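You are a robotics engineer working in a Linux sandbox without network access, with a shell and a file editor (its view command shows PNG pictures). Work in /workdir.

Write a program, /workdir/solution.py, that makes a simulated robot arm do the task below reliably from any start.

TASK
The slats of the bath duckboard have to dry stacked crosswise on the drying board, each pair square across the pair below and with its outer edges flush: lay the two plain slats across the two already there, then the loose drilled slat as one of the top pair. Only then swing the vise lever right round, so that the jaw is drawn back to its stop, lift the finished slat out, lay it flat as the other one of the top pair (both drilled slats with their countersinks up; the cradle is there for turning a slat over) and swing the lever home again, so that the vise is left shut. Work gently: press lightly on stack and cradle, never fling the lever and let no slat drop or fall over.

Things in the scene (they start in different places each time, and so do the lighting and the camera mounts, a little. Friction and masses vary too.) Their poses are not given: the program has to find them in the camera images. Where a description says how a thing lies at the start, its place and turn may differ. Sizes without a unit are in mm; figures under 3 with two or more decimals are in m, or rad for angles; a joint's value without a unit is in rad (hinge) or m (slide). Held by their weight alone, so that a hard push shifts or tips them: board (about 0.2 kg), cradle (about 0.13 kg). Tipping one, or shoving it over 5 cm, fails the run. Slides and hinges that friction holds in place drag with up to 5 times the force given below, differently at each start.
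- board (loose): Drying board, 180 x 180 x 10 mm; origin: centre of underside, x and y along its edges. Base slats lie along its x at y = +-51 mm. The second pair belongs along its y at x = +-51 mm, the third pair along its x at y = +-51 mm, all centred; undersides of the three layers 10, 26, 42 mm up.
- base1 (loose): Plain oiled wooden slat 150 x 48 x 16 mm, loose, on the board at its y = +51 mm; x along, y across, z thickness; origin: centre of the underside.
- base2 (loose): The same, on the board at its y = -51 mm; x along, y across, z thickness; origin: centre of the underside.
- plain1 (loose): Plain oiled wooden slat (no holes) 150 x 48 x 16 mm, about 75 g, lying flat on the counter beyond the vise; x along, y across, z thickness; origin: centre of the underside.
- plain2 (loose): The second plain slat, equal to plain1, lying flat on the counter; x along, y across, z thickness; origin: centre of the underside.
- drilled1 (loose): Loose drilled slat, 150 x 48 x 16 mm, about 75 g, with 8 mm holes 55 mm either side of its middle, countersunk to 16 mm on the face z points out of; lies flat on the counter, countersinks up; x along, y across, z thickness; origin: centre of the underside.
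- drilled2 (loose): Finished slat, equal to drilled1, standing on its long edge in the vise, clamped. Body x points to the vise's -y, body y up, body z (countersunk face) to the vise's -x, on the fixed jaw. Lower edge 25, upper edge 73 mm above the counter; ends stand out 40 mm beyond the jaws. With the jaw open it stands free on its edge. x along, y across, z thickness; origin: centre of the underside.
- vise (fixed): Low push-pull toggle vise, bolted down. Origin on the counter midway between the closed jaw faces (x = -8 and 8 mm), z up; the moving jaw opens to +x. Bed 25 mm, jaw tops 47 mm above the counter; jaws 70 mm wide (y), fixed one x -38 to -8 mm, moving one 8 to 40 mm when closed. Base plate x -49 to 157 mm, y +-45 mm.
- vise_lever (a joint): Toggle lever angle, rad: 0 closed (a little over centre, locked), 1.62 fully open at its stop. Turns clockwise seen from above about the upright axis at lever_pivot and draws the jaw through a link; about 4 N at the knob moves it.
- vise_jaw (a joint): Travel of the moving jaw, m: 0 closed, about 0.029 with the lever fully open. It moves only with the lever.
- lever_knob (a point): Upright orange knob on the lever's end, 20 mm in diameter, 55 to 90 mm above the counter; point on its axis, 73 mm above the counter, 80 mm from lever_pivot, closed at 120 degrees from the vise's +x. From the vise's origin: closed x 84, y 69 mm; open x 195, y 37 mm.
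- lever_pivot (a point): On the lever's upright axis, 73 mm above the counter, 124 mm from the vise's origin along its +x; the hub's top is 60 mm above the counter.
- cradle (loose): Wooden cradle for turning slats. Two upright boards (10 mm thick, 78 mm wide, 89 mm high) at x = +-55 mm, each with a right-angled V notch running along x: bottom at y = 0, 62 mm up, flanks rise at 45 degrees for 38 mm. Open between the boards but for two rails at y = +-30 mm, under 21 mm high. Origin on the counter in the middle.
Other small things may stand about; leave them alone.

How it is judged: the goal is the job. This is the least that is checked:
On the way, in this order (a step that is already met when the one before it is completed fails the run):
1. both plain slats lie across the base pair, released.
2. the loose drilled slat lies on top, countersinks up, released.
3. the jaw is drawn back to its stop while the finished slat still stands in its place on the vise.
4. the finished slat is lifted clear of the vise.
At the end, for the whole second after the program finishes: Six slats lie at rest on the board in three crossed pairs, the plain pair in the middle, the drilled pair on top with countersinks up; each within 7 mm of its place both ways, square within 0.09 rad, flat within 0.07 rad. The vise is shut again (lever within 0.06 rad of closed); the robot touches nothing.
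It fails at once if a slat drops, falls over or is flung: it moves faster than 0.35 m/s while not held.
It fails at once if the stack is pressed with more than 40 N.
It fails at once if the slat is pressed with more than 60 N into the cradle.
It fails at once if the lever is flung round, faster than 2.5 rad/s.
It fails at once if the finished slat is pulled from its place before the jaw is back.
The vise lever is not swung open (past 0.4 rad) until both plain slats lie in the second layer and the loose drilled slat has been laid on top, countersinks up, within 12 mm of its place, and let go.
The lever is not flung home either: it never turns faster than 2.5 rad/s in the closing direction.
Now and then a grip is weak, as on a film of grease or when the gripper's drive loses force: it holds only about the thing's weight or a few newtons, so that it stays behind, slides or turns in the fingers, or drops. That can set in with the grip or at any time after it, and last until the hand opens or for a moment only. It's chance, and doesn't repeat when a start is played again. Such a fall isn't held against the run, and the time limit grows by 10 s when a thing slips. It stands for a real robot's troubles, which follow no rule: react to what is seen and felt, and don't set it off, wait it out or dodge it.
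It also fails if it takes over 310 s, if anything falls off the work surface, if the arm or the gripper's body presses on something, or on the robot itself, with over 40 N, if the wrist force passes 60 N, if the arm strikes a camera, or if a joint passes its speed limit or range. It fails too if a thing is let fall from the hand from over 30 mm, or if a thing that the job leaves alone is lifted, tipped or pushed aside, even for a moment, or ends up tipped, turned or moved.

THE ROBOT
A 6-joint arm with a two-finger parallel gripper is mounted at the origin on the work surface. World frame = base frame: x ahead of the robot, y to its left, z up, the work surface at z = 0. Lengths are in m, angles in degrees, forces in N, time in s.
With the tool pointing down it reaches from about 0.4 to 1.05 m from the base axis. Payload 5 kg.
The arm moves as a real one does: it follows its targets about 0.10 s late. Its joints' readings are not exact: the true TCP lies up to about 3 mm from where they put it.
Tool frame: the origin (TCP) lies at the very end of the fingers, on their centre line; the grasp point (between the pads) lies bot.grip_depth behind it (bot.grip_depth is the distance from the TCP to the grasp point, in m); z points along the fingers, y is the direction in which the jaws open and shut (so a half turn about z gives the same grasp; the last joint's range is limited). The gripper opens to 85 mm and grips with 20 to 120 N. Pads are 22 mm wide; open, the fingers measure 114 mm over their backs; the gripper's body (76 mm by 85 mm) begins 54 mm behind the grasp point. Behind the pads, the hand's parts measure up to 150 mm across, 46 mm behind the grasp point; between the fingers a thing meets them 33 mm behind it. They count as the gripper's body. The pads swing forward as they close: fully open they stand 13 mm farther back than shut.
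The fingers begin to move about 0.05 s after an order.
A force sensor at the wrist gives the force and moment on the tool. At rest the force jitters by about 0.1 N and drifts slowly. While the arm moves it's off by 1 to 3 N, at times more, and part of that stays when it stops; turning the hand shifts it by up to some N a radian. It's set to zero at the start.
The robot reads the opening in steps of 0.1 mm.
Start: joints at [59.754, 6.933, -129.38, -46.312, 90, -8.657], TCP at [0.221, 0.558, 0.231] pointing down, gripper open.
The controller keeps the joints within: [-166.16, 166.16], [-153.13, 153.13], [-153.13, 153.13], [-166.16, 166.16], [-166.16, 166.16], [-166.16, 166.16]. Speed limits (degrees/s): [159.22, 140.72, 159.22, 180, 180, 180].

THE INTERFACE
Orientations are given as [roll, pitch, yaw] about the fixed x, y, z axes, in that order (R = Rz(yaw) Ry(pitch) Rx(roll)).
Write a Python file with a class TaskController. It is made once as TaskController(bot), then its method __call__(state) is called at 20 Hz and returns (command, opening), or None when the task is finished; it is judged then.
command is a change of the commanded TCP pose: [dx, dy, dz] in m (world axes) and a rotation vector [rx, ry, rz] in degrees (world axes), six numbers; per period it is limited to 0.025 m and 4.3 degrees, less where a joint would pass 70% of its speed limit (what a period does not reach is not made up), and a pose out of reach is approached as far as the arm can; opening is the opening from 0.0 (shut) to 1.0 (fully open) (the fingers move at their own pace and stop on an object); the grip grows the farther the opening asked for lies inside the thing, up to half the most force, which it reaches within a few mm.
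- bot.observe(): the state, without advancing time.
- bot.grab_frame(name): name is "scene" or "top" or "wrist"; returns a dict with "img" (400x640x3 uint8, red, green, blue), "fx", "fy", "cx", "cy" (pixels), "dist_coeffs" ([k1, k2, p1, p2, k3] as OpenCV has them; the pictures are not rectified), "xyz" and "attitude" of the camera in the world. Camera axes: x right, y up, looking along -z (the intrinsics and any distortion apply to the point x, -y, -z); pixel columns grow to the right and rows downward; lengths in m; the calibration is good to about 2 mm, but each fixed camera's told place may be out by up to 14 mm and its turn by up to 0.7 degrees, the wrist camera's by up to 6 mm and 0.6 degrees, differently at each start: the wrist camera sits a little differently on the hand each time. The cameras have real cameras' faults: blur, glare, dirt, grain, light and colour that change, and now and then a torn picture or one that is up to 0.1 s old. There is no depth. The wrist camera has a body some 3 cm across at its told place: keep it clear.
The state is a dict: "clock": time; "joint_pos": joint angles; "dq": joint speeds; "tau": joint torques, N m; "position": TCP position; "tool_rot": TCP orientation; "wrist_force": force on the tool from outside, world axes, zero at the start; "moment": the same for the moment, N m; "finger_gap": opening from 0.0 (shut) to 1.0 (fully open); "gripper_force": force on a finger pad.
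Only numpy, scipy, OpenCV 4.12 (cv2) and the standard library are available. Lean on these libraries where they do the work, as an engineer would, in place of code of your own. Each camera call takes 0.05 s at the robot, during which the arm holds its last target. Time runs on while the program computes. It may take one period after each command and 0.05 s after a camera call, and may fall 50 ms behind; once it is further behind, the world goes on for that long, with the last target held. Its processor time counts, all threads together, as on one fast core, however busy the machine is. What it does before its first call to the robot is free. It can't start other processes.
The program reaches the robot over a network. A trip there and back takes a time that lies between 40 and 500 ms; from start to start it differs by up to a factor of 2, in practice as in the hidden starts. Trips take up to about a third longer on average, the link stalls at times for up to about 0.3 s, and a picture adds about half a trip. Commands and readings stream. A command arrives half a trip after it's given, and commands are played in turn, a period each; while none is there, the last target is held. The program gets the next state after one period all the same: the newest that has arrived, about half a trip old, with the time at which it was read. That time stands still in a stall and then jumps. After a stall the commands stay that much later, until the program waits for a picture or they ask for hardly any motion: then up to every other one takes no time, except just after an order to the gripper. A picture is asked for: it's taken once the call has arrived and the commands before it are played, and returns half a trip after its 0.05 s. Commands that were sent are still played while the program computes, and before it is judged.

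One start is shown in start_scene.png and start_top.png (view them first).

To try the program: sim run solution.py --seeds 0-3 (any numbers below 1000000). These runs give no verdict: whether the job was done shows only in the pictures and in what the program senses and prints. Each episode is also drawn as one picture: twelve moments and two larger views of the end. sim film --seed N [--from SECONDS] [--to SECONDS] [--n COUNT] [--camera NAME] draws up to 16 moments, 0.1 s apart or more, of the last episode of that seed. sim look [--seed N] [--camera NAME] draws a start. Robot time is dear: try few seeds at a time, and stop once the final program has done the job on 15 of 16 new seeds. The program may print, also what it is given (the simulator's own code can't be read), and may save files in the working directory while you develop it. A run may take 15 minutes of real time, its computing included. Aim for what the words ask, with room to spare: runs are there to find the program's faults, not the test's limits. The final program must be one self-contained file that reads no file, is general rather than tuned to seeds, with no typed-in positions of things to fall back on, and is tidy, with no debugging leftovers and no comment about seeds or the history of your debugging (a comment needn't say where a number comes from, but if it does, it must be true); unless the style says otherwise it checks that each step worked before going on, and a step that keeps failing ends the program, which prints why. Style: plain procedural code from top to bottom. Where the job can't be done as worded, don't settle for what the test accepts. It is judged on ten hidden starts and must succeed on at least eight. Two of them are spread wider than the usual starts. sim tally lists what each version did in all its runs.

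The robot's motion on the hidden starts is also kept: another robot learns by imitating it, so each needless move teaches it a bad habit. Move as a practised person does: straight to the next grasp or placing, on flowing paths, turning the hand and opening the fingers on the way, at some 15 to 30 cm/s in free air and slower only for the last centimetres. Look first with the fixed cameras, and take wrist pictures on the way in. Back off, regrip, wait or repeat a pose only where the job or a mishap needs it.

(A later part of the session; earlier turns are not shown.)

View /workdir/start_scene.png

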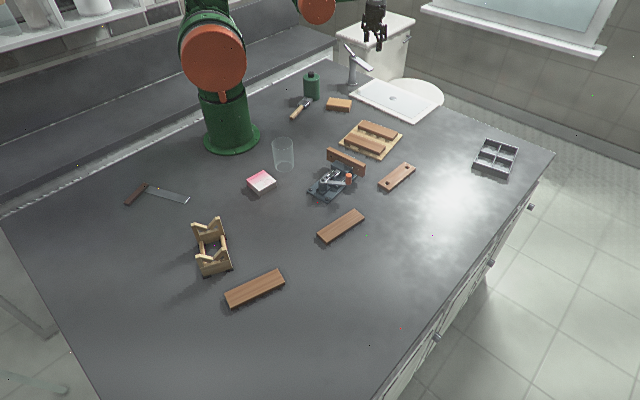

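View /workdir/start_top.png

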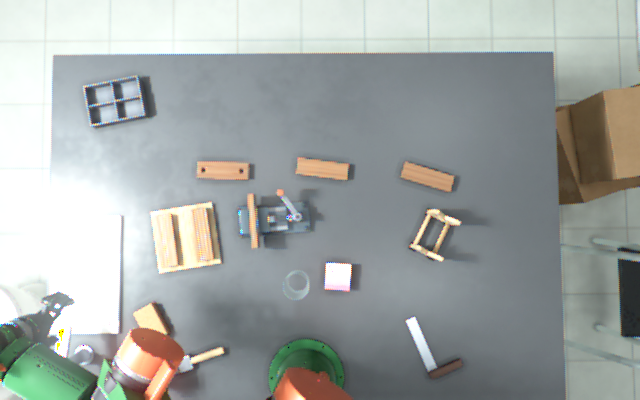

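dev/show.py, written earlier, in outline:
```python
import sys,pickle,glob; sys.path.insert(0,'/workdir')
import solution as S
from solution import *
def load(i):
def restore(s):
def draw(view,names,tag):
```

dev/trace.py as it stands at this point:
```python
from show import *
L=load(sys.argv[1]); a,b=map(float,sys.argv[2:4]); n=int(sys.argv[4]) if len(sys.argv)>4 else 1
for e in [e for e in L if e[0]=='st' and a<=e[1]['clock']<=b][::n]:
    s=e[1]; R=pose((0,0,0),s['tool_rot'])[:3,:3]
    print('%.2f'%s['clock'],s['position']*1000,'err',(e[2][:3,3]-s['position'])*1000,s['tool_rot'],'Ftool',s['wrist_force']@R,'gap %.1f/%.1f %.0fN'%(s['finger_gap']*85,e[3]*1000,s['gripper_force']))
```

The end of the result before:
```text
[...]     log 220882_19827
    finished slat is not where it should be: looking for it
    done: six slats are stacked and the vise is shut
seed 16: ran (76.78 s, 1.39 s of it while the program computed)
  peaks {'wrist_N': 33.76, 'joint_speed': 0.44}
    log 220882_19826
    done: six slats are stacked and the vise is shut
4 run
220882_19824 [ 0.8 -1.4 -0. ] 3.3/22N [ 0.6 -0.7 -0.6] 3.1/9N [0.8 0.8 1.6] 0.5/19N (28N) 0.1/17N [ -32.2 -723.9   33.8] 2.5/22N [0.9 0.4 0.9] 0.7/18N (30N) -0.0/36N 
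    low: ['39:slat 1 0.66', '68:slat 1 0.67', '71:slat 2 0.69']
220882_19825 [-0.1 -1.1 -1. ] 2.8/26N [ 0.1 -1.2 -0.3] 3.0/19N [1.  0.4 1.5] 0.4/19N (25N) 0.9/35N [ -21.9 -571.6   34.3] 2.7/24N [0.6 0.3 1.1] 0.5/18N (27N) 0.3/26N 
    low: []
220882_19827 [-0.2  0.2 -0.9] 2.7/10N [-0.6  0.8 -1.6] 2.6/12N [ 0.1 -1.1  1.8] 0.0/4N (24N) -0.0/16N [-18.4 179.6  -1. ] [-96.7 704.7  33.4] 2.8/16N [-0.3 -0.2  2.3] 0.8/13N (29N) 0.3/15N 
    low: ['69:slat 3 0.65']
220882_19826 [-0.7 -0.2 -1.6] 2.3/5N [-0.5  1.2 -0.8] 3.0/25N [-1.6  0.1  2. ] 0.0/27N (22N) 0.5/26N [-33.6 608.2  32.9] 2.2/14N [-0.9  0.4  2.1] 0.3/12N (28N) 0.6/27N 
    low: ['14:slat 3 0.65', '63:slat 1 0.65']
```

```bash
cd /workdir/dev; cat > t11.py <<'E'
from show import *
for id in sys.argv[1:]:
    L=load(id); out=[]; last=None; pz=None; look=None; tgt=None
    for i,e in enumerate(L):
        if e[0]=='st': last=e[1]
        if e[0]=='look':
            look=e; h=[n for n,t in e[5][0].items() if t['held']]
            if h and e[3]==h and not (pz and pz[0]==h[0] and e[1]-pz[2]<6): pz=(h[0],last['position'][2]*1000,e[1],e[5][0][h[0]]['T'][2,3]*1000,e[5][0][h[0]]['rest'][2,3]*1000)
        if e[0]=='note' and e[2].startswith('feel') and any(t['held'] for t in look[5][0].values()):
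            t=look[5][0][pz[0]]
            out.append('%s pick %.1f rest %.1f rise %.1f hand %.1f>%.1f board %.1f'%('D' if t['drilled'] else 'P',pz[1],pz[4],last['position'][2]*1000-pz[1],pz[3],t['T'][2,3]*1000,look[5][0]['board']['T'][2,3]*1000))
    print(id); print('   '+'\n   '.join(out))
E
python3 t11.py 220882_19824 220882_19825 220882_19826 220882_19827; python3 trace.py 220882_19827 48 56 3; python3 trace.py 220882_19825 43 45.2; python3 show.py 220882_19827 | tail -22
```

View /workdir/m.png

```text
220882_19824
   P pick 3.1 rest 8.1 rise 25.7 hand -6.1>-5.2 board 0.7
   P pick 5.0 rest 8.4 rise 24.3 hand -5.9>-5.2 board 1.0
   D pick 5.0 rest 9.8 rise 42.0 hand -6.5>-6.0 board 0.9
   D pick 57.3 rest 49.9 rise 33.0 hand 4.9>5.6 board 0.7
   D pick 83.0 rest 85.4 rise -36.5 hand -6.2>-6.0 board 0.7
220882_19825
   P pick 2.8 rest 8.1 rise 26.0 hand -6.2>-5.8 board 0.9
   P pick 4.0 rest 8.7 rise 25.7 hand -6.1>-4.9 board 1.0
   D pick 5.3 rest 9.9 rise 41.4 hand -6.6>-6.3 board 0.8
   D pick 56.9 rest 49.9 rise 33.4 hand 4.9>5.6 board 0.8
   D pick 83.1 rest 85.9 rise -36.2 hand -6.3>-5.9 board 0.8
220882_19826
   P pick 3.1 rest 8.2 rise 26.6 hand -6.3>-5.2 board 0.8
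   P pick 4.6 rest 8.9 rise 25.1 hand -6.0>-5.1 board 1.2
   D pick 5.3 rest 9.9 rise 41.2 hand -6.7>-6.7 board 0.8
   D pick 57.4 rest 50.0 rise 32.8 hand 4.9>5.3 board 0.4
   D pick 83.5 rest 86.0 rise -36.7 hand -6.3>-6.0 board 0.5
220882_19827
   P pick 3.5 rest 8.3 rise 25.7 hand -6.2>-5.1 board 0.5
   P pick 4.4 rest 8.4 rise 25.1 hand -5.9>-5.4 board 1.0
   D pick 5.2 rest 9.8 rise 41.6 hand -6.7>-6.3 board 0.7
   D pick 162.9 rest 50.8 rise -72.2 hand 6.2>6.3 board 0.6
   D pick 83.0 rest 85.9 rise -36.3 hand -6.0>-5.8 board 0.8
48.25 [450.7 170.8  56.1] err [-0.6  0.1 -0.8] [-179.9    0.1   -5.3] Ftool [-0.4  6.5  1.3] gap 15.5/6.0 20N
48.39 [450.7 170.8  56.1] err [-0.6  0.1  2.7] [-179.9    0.1   -5.3] Ftool [-0.3  4.8  0.3] gap 15.7/6.0 9N
48.54 [450.8 170.8  56.3] err [-0.7 -1.9 12.7] [-179.9    0.1   -5.3] Ftool [-0.4  5.   0.5] gap 15.7/6.0 9N
48.69 [451.1 170.8  58. ] err [ -0.2 -12.6  27.3] [-179.9    0.1   -5.3] Ftool [0.1 4.4 0.3] gap 15.7/6.0 9N
48.84 [450.7 170.3  65.8] err [  2.8 -32.8  39.8] [-179.7    0.3   -5.3] Ftool [-0.2 -1.3  0.7] gap 15.7/6.0 5N
48.99 [451.2 162.4  82. ] err [  6.5 -54.9  40.7] [-178.9    0.2   -5.9] Ftool [-0.5 -2.4  0.1] gap 6.3/6.0 0N
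49.14 [454.2 145.7 102.1] err [  6.8 -61.8  28.6] [-177.5    0.    -7.2] Ftool [ 0.4 -2.  -0.9] gap 6.0/6.0 0N
49.29 [457.8 120.5 119.5] err [  4.5 -46.5  13.7] [-175.3    0.4   -9.1] Ftool [-0.3 -1.3 -0.5] gap 6.0/6.0 0N
49.43 [463.3  92.4 134.2] err [ -1.1 -18.3  -0.7] [-173.1    0.2  -11.4] Ftool [ 1.1 -0.5 -1.4] gap 6.0/34.0 0N
49.60 [465.5  74.6 138.2] err [-3.3 -0.6 -3.2] [-171.8    0.5  -12.9] Ftool [-0.4  0.1 -1. ] gap 6.0/34.0 0N
49.74 [463.3  74.1 134.5] err [-1.1 -0.   2.3] [-171.7    1.   -12.9] Ftool [-0.3 -1.  -0.3] gap 25.4/34.0 0N
49.89 [460.7  75.5 131.9] err [ 1.6 -1.4  6.8] [-171.8    1.6  -12.7] Ftool [-0.1 -0.8  0.6] gap 34.0/34.0 0N
50.02 [460.4  75.5 134.4] err [ 1.8 -1.5  5.5] [-171.8    1.6  -12.7] Ftool [-0.  -0.4  0.2] gap 34.0/34.0 0N
50.20 [462.   75.2 139. ] err [ 0.2 -1.1  0.9] [-171.7    1.5  -12.7] Ftool [-0.3 -1.  -0. ] gap 34.0/34.0 0N
50.69 [462.4  74.4 140.4] err [-0.7  3.9 -0.1] [-171.8    1.6  -12.8] Ftool [-0.3 -0.8  0. ] gap 34.0/34.0 0N
50.83 [462.4  74.4 140.3] err [-2.5 18.9  1.6] [-171.8    1.6  -12.8] Ftool [-0.5 -0.8 -0.2] gap 34.0/34.0 0N
50.98 [461.8  76.7 140.3] err [-5.  40.9  4.2] [-172.     1.6  -12.7] Ftool [ 0.3 -0.3 -0.2] gap 34.0/33.4 0N
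51.13 [459.9  89.6 140.9] err [-6.3 53.5  6.2] [-173.2    1.4  -11.7] Ftool [ 0.4 -0.1  0.2] gap 33.7/33.4 0N
51.29 [457.  114.7 143.9] err [-5.8 46.7  5.1] [-175.2    0.8   -9.6] Ftool [ 0.1  0.3 -1.1] gap 33.4/33.4 0N
51.43 [453.8 139.7 146.7] err [-3.5 28.7  3.1] [-177.3    0.2   -7.5] Ftool [ 0.1 -1.6 -0.7] gap 33.4/33.4 0N
51.59 [451.3 161.7 149.5] err [-1.   7.1  0.3] [-179.    -0.3   -5.7] Ftool [-1.2 -1.9 -0.5] gap 33.4/33.4 0N
52.04 [450.8 168.5 150.6] err [-0.5  0.3 -1.8] [-179.9   -0.6   -5.3] Ftool [ 0.1 -0.8 -0.2] gap 33.4/33.4 0N
52.19 [450.7 168.4 150.4] err [-0.4  0.3 -9. ] [-179.9   -0.5   -5.3] Ftool [ 0.1 -0.6  0.1] gap 33.4/33.4 0N
52.34 [450.9 168.5 150. ] err [ -0.4   0.2 -23.3] [-179.9   -0.6   -5.3] Ftool [-0.2 -0.8 -0.1] gap 33.4/33.4 0N
52.50 [453.  169.  146.3] err [ -2.3  -0.4 -40.1] [-179.8   -0.9   -5.3] Ftool [ 0.1 -0.1 -0.6] gap 33.4/33.4 0N
52.65 [452.8 169.  131.8] err [ -1.9  -0.4 -46.2] [-179.8   -0.8   -5.2] Ftool [-0.5 -0.7 -1.7] gap 33.4/33.4 0N
52.81 [451.4 168.7 108.9] err [ -0.5  -0.2 -38.8] [-179.9   -0.5   -5.2] Ftool [ 0.7 -0.7 -0.8] gap 33.4/33.4 0N
52.96 [448.4 168.3  84.6] err [  2.6   0.2 -23.1] [180.    0.   -5.1] Ftool [ 0.3 -0.9  0.1] gap 33.4/33.4 0N
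53.10 [447.5 168.2  67.5] err [  3.5   0.3 -10.1] [179.9   0.3  -5.1] Ftool [ 0.4 -0.7  0.3] gap 33.4/33.4 0N
53.25 [447.5 168.3  57.8] err [ 3.5  0.3 -1.9] [179.9   0.3  -5.1] Ftool [-0.4 -0.5  0.5] gap 33.4/33.4 0N
53.38 [449.9 168.7  57.5] err [ 1.1 -0.2 -1.7] [-179.9   -0.1   -5. ] Ftool [-0.4 -1.1  0.3] gap 33.4/6.0 0N
53.55 [452.1 169.   58.2] err [-1.1 -0.5 -2.4] [-179.8   -0.5   -5.1] Ftool [-0.4 -0.7 -0. ] gap 33.4/6.0 0N
54.03 [451.8 169.   57.1] err [-0.8 -0.4 -0.4] [-179.8   -0.4   -5.1] Ftool [ -2.5  -0.5 -12.9] gap 14.5/6.0 60N
54.18 [451.8 169.   57.1] err [-0.8 -0.5  5.1] [-179.8   -0.4   -5.1] Ftool [ -2.6  -0.6 -12.4] gap 14.5/6.0 60N
54.33 [451.7 169.   57.2] err [-0.6 -5.  17.5] [-179.8   -0.4   -5.1] Ftool [ 1.6 -0.8 -7.5] gap 14.5/6.0 59N
54.48 [451.1 168.7  59.4] err [  1.2 -18.7  33.1] [-179.9   -0.1   -5.1] Ftool [-0.4 -1.1  1.1] gap 14.5/6.0 58N
54.63 [451. 166.  71.] err [  4.6 -40.3  41.6] [-179.5   -0.1   -5.2] Ftool [ 0.1 -0.8  1.4] gap 14.5/6.0 58N
54.78 [452.  154.3  88.7] err [  8.2 -63.6  39.3] [-178.5   -0.1   -6.1] Ftool [-0.4 -0.3  0.8] gap 14.5/6.0 58N
54.94 [455.5 130.4 110.9] err [  9.5 -79.2  26.7] [-176.4    0.1   -8. ] Ftool [-1.1 -1.7  0.4] gap 14.5/6.0 58N
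55.08 [461.3  98.9 129.6] err [  6.2 -88.6  12.8] [-173.7    0.2  -10.5] Ftool [-0.6 -1.4  1.4] gap 14.5/6.0 58N
55.23 [466.5  58.8 140.9] err [  0.1 -90.2   3.8] [-170.5    0.7  -13.7] Ftool [-0.2 -1.5 -0.1] gap 14.5/6.0 58N
55.39 [469.3  15.2 146. ] err [ -6.7 -88.1   0.8] [-167.     1.1  -17.1] Ftool [ 0.1 -1.5 -0.2] gap 14.5/6.0 58N
55.53 [468.2 -24.1 147.2] err [-10.  -90.3   1.9] [-163.7    1.4  -20.1] Ftool [ 1.5 -1.7  0.8] gap 14.5/6.0 58N
55.67 [464.1 -63.2 148. ] err [ -9.3 -92.8   3.2] [-160.4    1.2  -23.1] Ftool [ 0.  -1.7  1.6] gap 14.5/6.0 59N
55.83 [ 458.1 -106.2  149.5] err [ -4.7 -91.5   3.9] [-156.7    0.8  -26.6] Ftool [-1.7 -0.5  0.8] gap 14.5/6.0 59N
55.99 [ 454.6 -150.3  152.7] err [ -1.2 -89.3   2.9] [-153.1    0.2  -30.1] Ftool [-0.3 -0.6  0.2] gap 14.5/6.0 59N
43.04 [ 532.6 -111.7   70.2] err [-2.8 -0.  -0.8] [-179.8   -0.1  -59.6] Ftool [ 8.8 -6.4  6.2] gap 19.3/19.0 15N
43.09 [ 532.5 -111.9   70.2] err [-2.8  0.  -0.8] [-179.8   -0.1  -59.7] Ftool [ 7.4 -6.4  5.9] gap 19.3/19.0 15N
43.14 [ 532.4 -111.9   70.2] err [-2.9 -0.  -0.8] [-179.8   -0.1  -59.8] Ftool [ 6.9 -6.1  5.9] gap 19.3/19.0 15N
43.19 [ 532.3 -111.9   70.2] err [-3.  -0.1 -0.8] [-179.8   -0.1  -59.8] Ftool [ 7.2 -6.5  5.8] gap 19.3/19.0 15N
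43.25 [ 532.2 -112.    70.2] err [-3.1 -0.1 -0.8] [-179.8   -0.1  -59.8] Ftool [ 7.8 -6.7  5.9] gap 19.3/19.0 15N
43.29 [ 532.1 -112.1   70.2] err [-3.1 -0.2 -0.8] [-179.8   -0.1  -59.8] Ftool [ 7.9 -7.   5.4] gap 19.3/19.0 15N
43.34 [ 531.9 -112.2   70.2] err [-3.1 -0.2 -0.8] [-179.8   -0.1  -59.8] Ftool [ 7.6 -7.4  5.5] gap 19.3/19.0 15N
43.38 [ 531.8 -112.3   70.2] err [-3.2 -0.2 -0.8] [-179.8   -0.1  -59.9] Ftool [ 8.  -7.6  5.7] gap 19.3/19.0 15N
43.43 [ 531.6 -112.4   70.2] err [-3.2 -0.2 -0.8] [-179.8   -0.1  -59.9] Ftool [ 8.3 -8.   6.4] gap 19.3/19.0 15N
43.50 [ 531.4 -112.5   70.2] err [-3.1 -0.2 -0.8] [-179.8   -0.1  -59.9] Ftool [ 8.3 -8.2  7. ] gap 19.3/19.0 15N
43.53 [ 531.3 -112.6   70.2] err [-3.2 -0.2 -0.8] [-179.8   -0.1  -59.9] Ftool [ 8.3 -8.8  7.3] gap 19.3/19.0 15N
43.60 [ 531.1 -112.7   70.2] err [-3.2 -0.2 -0.8] [-179.8   -0.1  -59.9] Ftool [ 8.1 -9.4  7.6] gap 19.3/19.0 15N
43.64 [ 530.9 -112.8   70.2] err [-3.2 -0.2 -0.8] [-179.8   -0.1  -59.9] Ftool [ 8.1 -9.5  7.5] gap 19.3/19.0 15N
43.69 [ 530.8 -112.9   70.2] err [-3.2 -0.2 -0.8] [-179.8   -0.1  -59.9] Ftool [  8.  -10.    7.8] gap 19.3/19.0 15N
43.74 [ 530.7 -112.9   70.2] err [-2.   0.5 -0.8] [-179.8   -0.1  -59.9] Ftool [  8.2 -15.7  10.2] gap 19.3/19.0 15N
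43.79 [ 530.6 -112.9   70.3] err [-2.   0.5 -0.9] [-179.8   -0.1  -59.9] Ftool [ 10.4 -17.8  13. ] gap 19.3/40.0 15N
43.84 [ 530.6 -112.9   70.3] err [-1.9  0.5 -0.9] [-179.8   -0.1  -59.9] Ftool [ 10.9 -20.3  14.7] gap 19.3/40.0 15N
43.89 [ 530.6 -113.    70.3] err [-1.9  0.5 -0.9] [-179.8   -0.1  -59.9] Ftool [ 12.1 -22.4  16.3] gap 19.3/40.0 15N
43.94 [ 530.5 -113.    70.4] err [-1.9  0.6 -1. ] [-179.7   -0.1  -59.9] Ftool [ 13.1 -24.9  17.9] gap 19.3/40.0 15N
43.99 [ 530.5 -113.    70.4] err [-1.8  0.6 -1. ] [-179.7   -0.1  -59.9] Ftool [ 14.  -25.5  18.7] gap 19.3/40.0 15N
44.04 [ 530.4 -113.    70.3] err [-1.7  0.5 -0.8] [-179.7   -0.1  -59.9] Ftool [-1.2 -6.9  1.7] gap 20.7/40.0 2N
44.39 [ 529.1 -112.4   69.8] err [-0.4 -0.   0.3] [-179.9   -0.   -59.9] Ftool [-3.6 -3.4 -0.1] gap 40.0/40.0 0N
44.44 [ 529.  -112.3   69.9] err [-0.4 -0.1  1.4] [-179.9   -0.   -59.9] Ftool [-3.5 -3.1 -0. ] gap 40.0/40.0 0N
44.48 [ 529.  -112.3   69.9] err [-0.4 -0.2  3.1] [-179.9   -0.   -59.8] Ftool [-3.7 -3.1  0.1] gap 40.0/40.0 0N
44.52 [ 529.  -112.2   70. ] err [-0.4 -0.2  5.7] [-179.9   -0.   -59.8] Ftool [-3.6 -3.3  0.2] gap 40.0/40.0 0N
44.58 [ 529.  -112.2   70. ] err [-0.3 -0.3  9.1] [-179.9   -0.   -59.8] Ftool [-3.4 -3.4  0.2] gap 40.0/40.0 0N
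44.64 [ 528.8 -112.1   70.1] err [-0.2 -0.1 13.1] [-179.9   -0.   -59.8] Ftool [-3.5 -3.4  0.3] gap 40.0/40.0 0N
44.68 [ 528.6 -112.    70.4] err [-0.1  0.5 17.3] [-180.     0.   -59.8] Ftool [-3.4 -3.6  0.1] gap 40.0/40.0 0N
44.73 [ 528.3 -111.9   70.9] err [-0.2  2.  21.6] [180.    0.1 -59.8] Ftool [-3.4 -3.3 -0. ] gap 40.0/40.0 0N
44.79 [ 527.9 -111.8   73. ] err [-0.4  4.4 24.5] [179.9   0.1 -59.8] Ftool [-3.2 -3.   0.1] gap 40.0/40.0 0N
44.84 [ 527.8 -111.7   75.6] err [-1.1  7.9 26.9] [179.9   0.1 -59.8] Ftool [-4.1 -2.7  0.8] gap 40.0/40.0 0N
44.88 [ 527.8 -111.7   78.5] err [-2.2 12.4 29.1] [179.9   0.1 -59.8] Ftool [-4.  -2.8  0.4] gap 40.0/40.0 0N
44.94 [ 527.9 -111.4   83.7] err [-3.5 17.6 28.7] [179.9   0.1 -59.7] Ftool [-3.2 -2.2  0.6] gap 40.0/40.0 0N
44.98 [ 528.1 -110.8   88.1] err [-5.1 23.6 28.7] [180.    0.1 -59.4] Ftool [-3.1 -2.5  0. ] gap 40.0/33.6 0N
45.04 [ 528.2 -109.1   94.8] err [-6.9 29.3 25.9] [-179.9   -0.   -58.7] Ftool [-3.5 -2.2 -0.3] gap 40.0/33.6 0N
45.09 [ 527.9 -106.5  100.5] err [-8.6 35.3 23.4] [-179.9   -0.1  -57.8] Ftool [-3.4 -2.8  0.6] gap 40.0/33.6 0N
45.13 [ 527.4 -103.5  105.2] err [-10.2  41.8  21.4] [-179.9   -0.2  -56.8] Ftool [-2.7 -3.   1. ] gap 40.0/33.6 0N
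45.19 [526.4 -98.1 111.5] err [-11.5  46.6  17.1] [-179.8   -0.2  -55. ] Ftool [-3.1 -4.2  0.4] gap 39.5/33.6 0N
17 46.2 [{'finished slat': 0.86}] 6ms mount [-2.3 -1.1  2.7] [ 0.2 -0.2  0.1] sd [0.4 0.6 0.4] Fmax 8
18 48.2 [{'finished slat': 0.87}] 4ms mount [-2.2 -1.1  2.8] [ 0.2 -0.2  0.1] sd [0.4 0.6 0.4] Fmax 2
19 50.6 [{'finished slat': 0.99}] 15ms mount [-2.2 -1.1  2.8] [ 0.2 -0.2  0.1] sd [0.4 0.6 0.4] Fmax 7
   50.6 finished slat off [-18.4 179.6  -1. ] rot [89.8  0.5  1.4]
20 52.0 [{'finished slat': 0.71}] 7ms mount [-2.2 -1.1  2.8] [ 0.2 -0.2  0.1] sd [0.4 0.6 0.4] Fmax 2
21 53.9 [{'finished slat': 1.0}] 7ms mount [-2.2 -1.   2.8] [ 0.2 -0.2  0.1] sd [0.3 0.6 0.4] Fmax 2
22 57.3 [{'finished slat': 1.0}] 8ms mount [-2.2 -1.   2.8] [ 0.2 -0.2  0.1] sd [0.3 0.6 0.3] Fmax 13
23 57.3 [{'cradle': 0.82}] 32ms mount [-2.2 -1.1  2.8] [ 0.2 -0.2  0.1] sd [0.3 0.5 0.3] Fmax 0
   57.3 descend to z 93.5
   60.4 feel True reached 2.8 mm
   60.5 finished slat off [-96.7 704.7  33.4] rot [ 44.9  -0.1 -39.7]
24 63.1 [{'finished slat': 1.0}] 7ms mount [-2.2 -1.1  2.9] [ 0.2 -0.2  0.1] sd [0.3 0.5 0.3] Fmax 16
25 65.0 [{'finished slat': 0.97}] 4ms mount [-2.2 -1.1  2.8] [ 0.2 -0.2  0.1] sd [0.3 0.5 0.3] Fmax 2
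26 69.0 [{'finished slat': 1.0}] 3ms mount [-2.2 -1.1  2.8] [ 0.2 -0.2  0.1] sd [0.3 0.5 0.3] Fmax 8
27 69.0 [{'board': 0.8, 'slat 1': 0.84, 'slat 2': 0.0, 'slat 3': 0.65}, {'board': 0.8, 'slat 1': 0.84, 'slat 3': 0.65}] 35ms mount [-2.2 -1.1  2.8] [ 0.2 -0.2  0.1] sd [0.3 0.5 0.3] Fmax 0
   69.0 descend to z 47.6
   71.5 feel True reached 0.8 mm
28 72.1 [{'finished slat': 1.0, 'board': 0.99, 'slat 1': 1.0, 'slat 2': 0.0, 'slat 3': 1.0}, {'finished slat': 1.0, 'board': 0.99, 'slat 1': 1.0, 'slat 3': 1.0}] 44ms mount [-2.3 -1.1  2.9] [ 0.2 -0.2  0.1] sd [0.3 0.5 0.3] Fmax 12
   72.1 finished slat off [-0.3 -0.2  2.3] rot [0.2 0.5 0.1]
29 74.8 [{'knob': 0.97}] 3ms mount [-2.3 -1.1  2.9] [ 0.2 -0.2  0.1] sd [0.3 0.5 0.3] Fmax 13
   79.7 feel True reached 0.3 mm
30 80.3 [{'knob': 0.88}] 4ms mount [-2.2 -1.1  2.9] [ 0.2 -0.2  0.1] sd [0.3 0.5 0.3] Fmax 29
```

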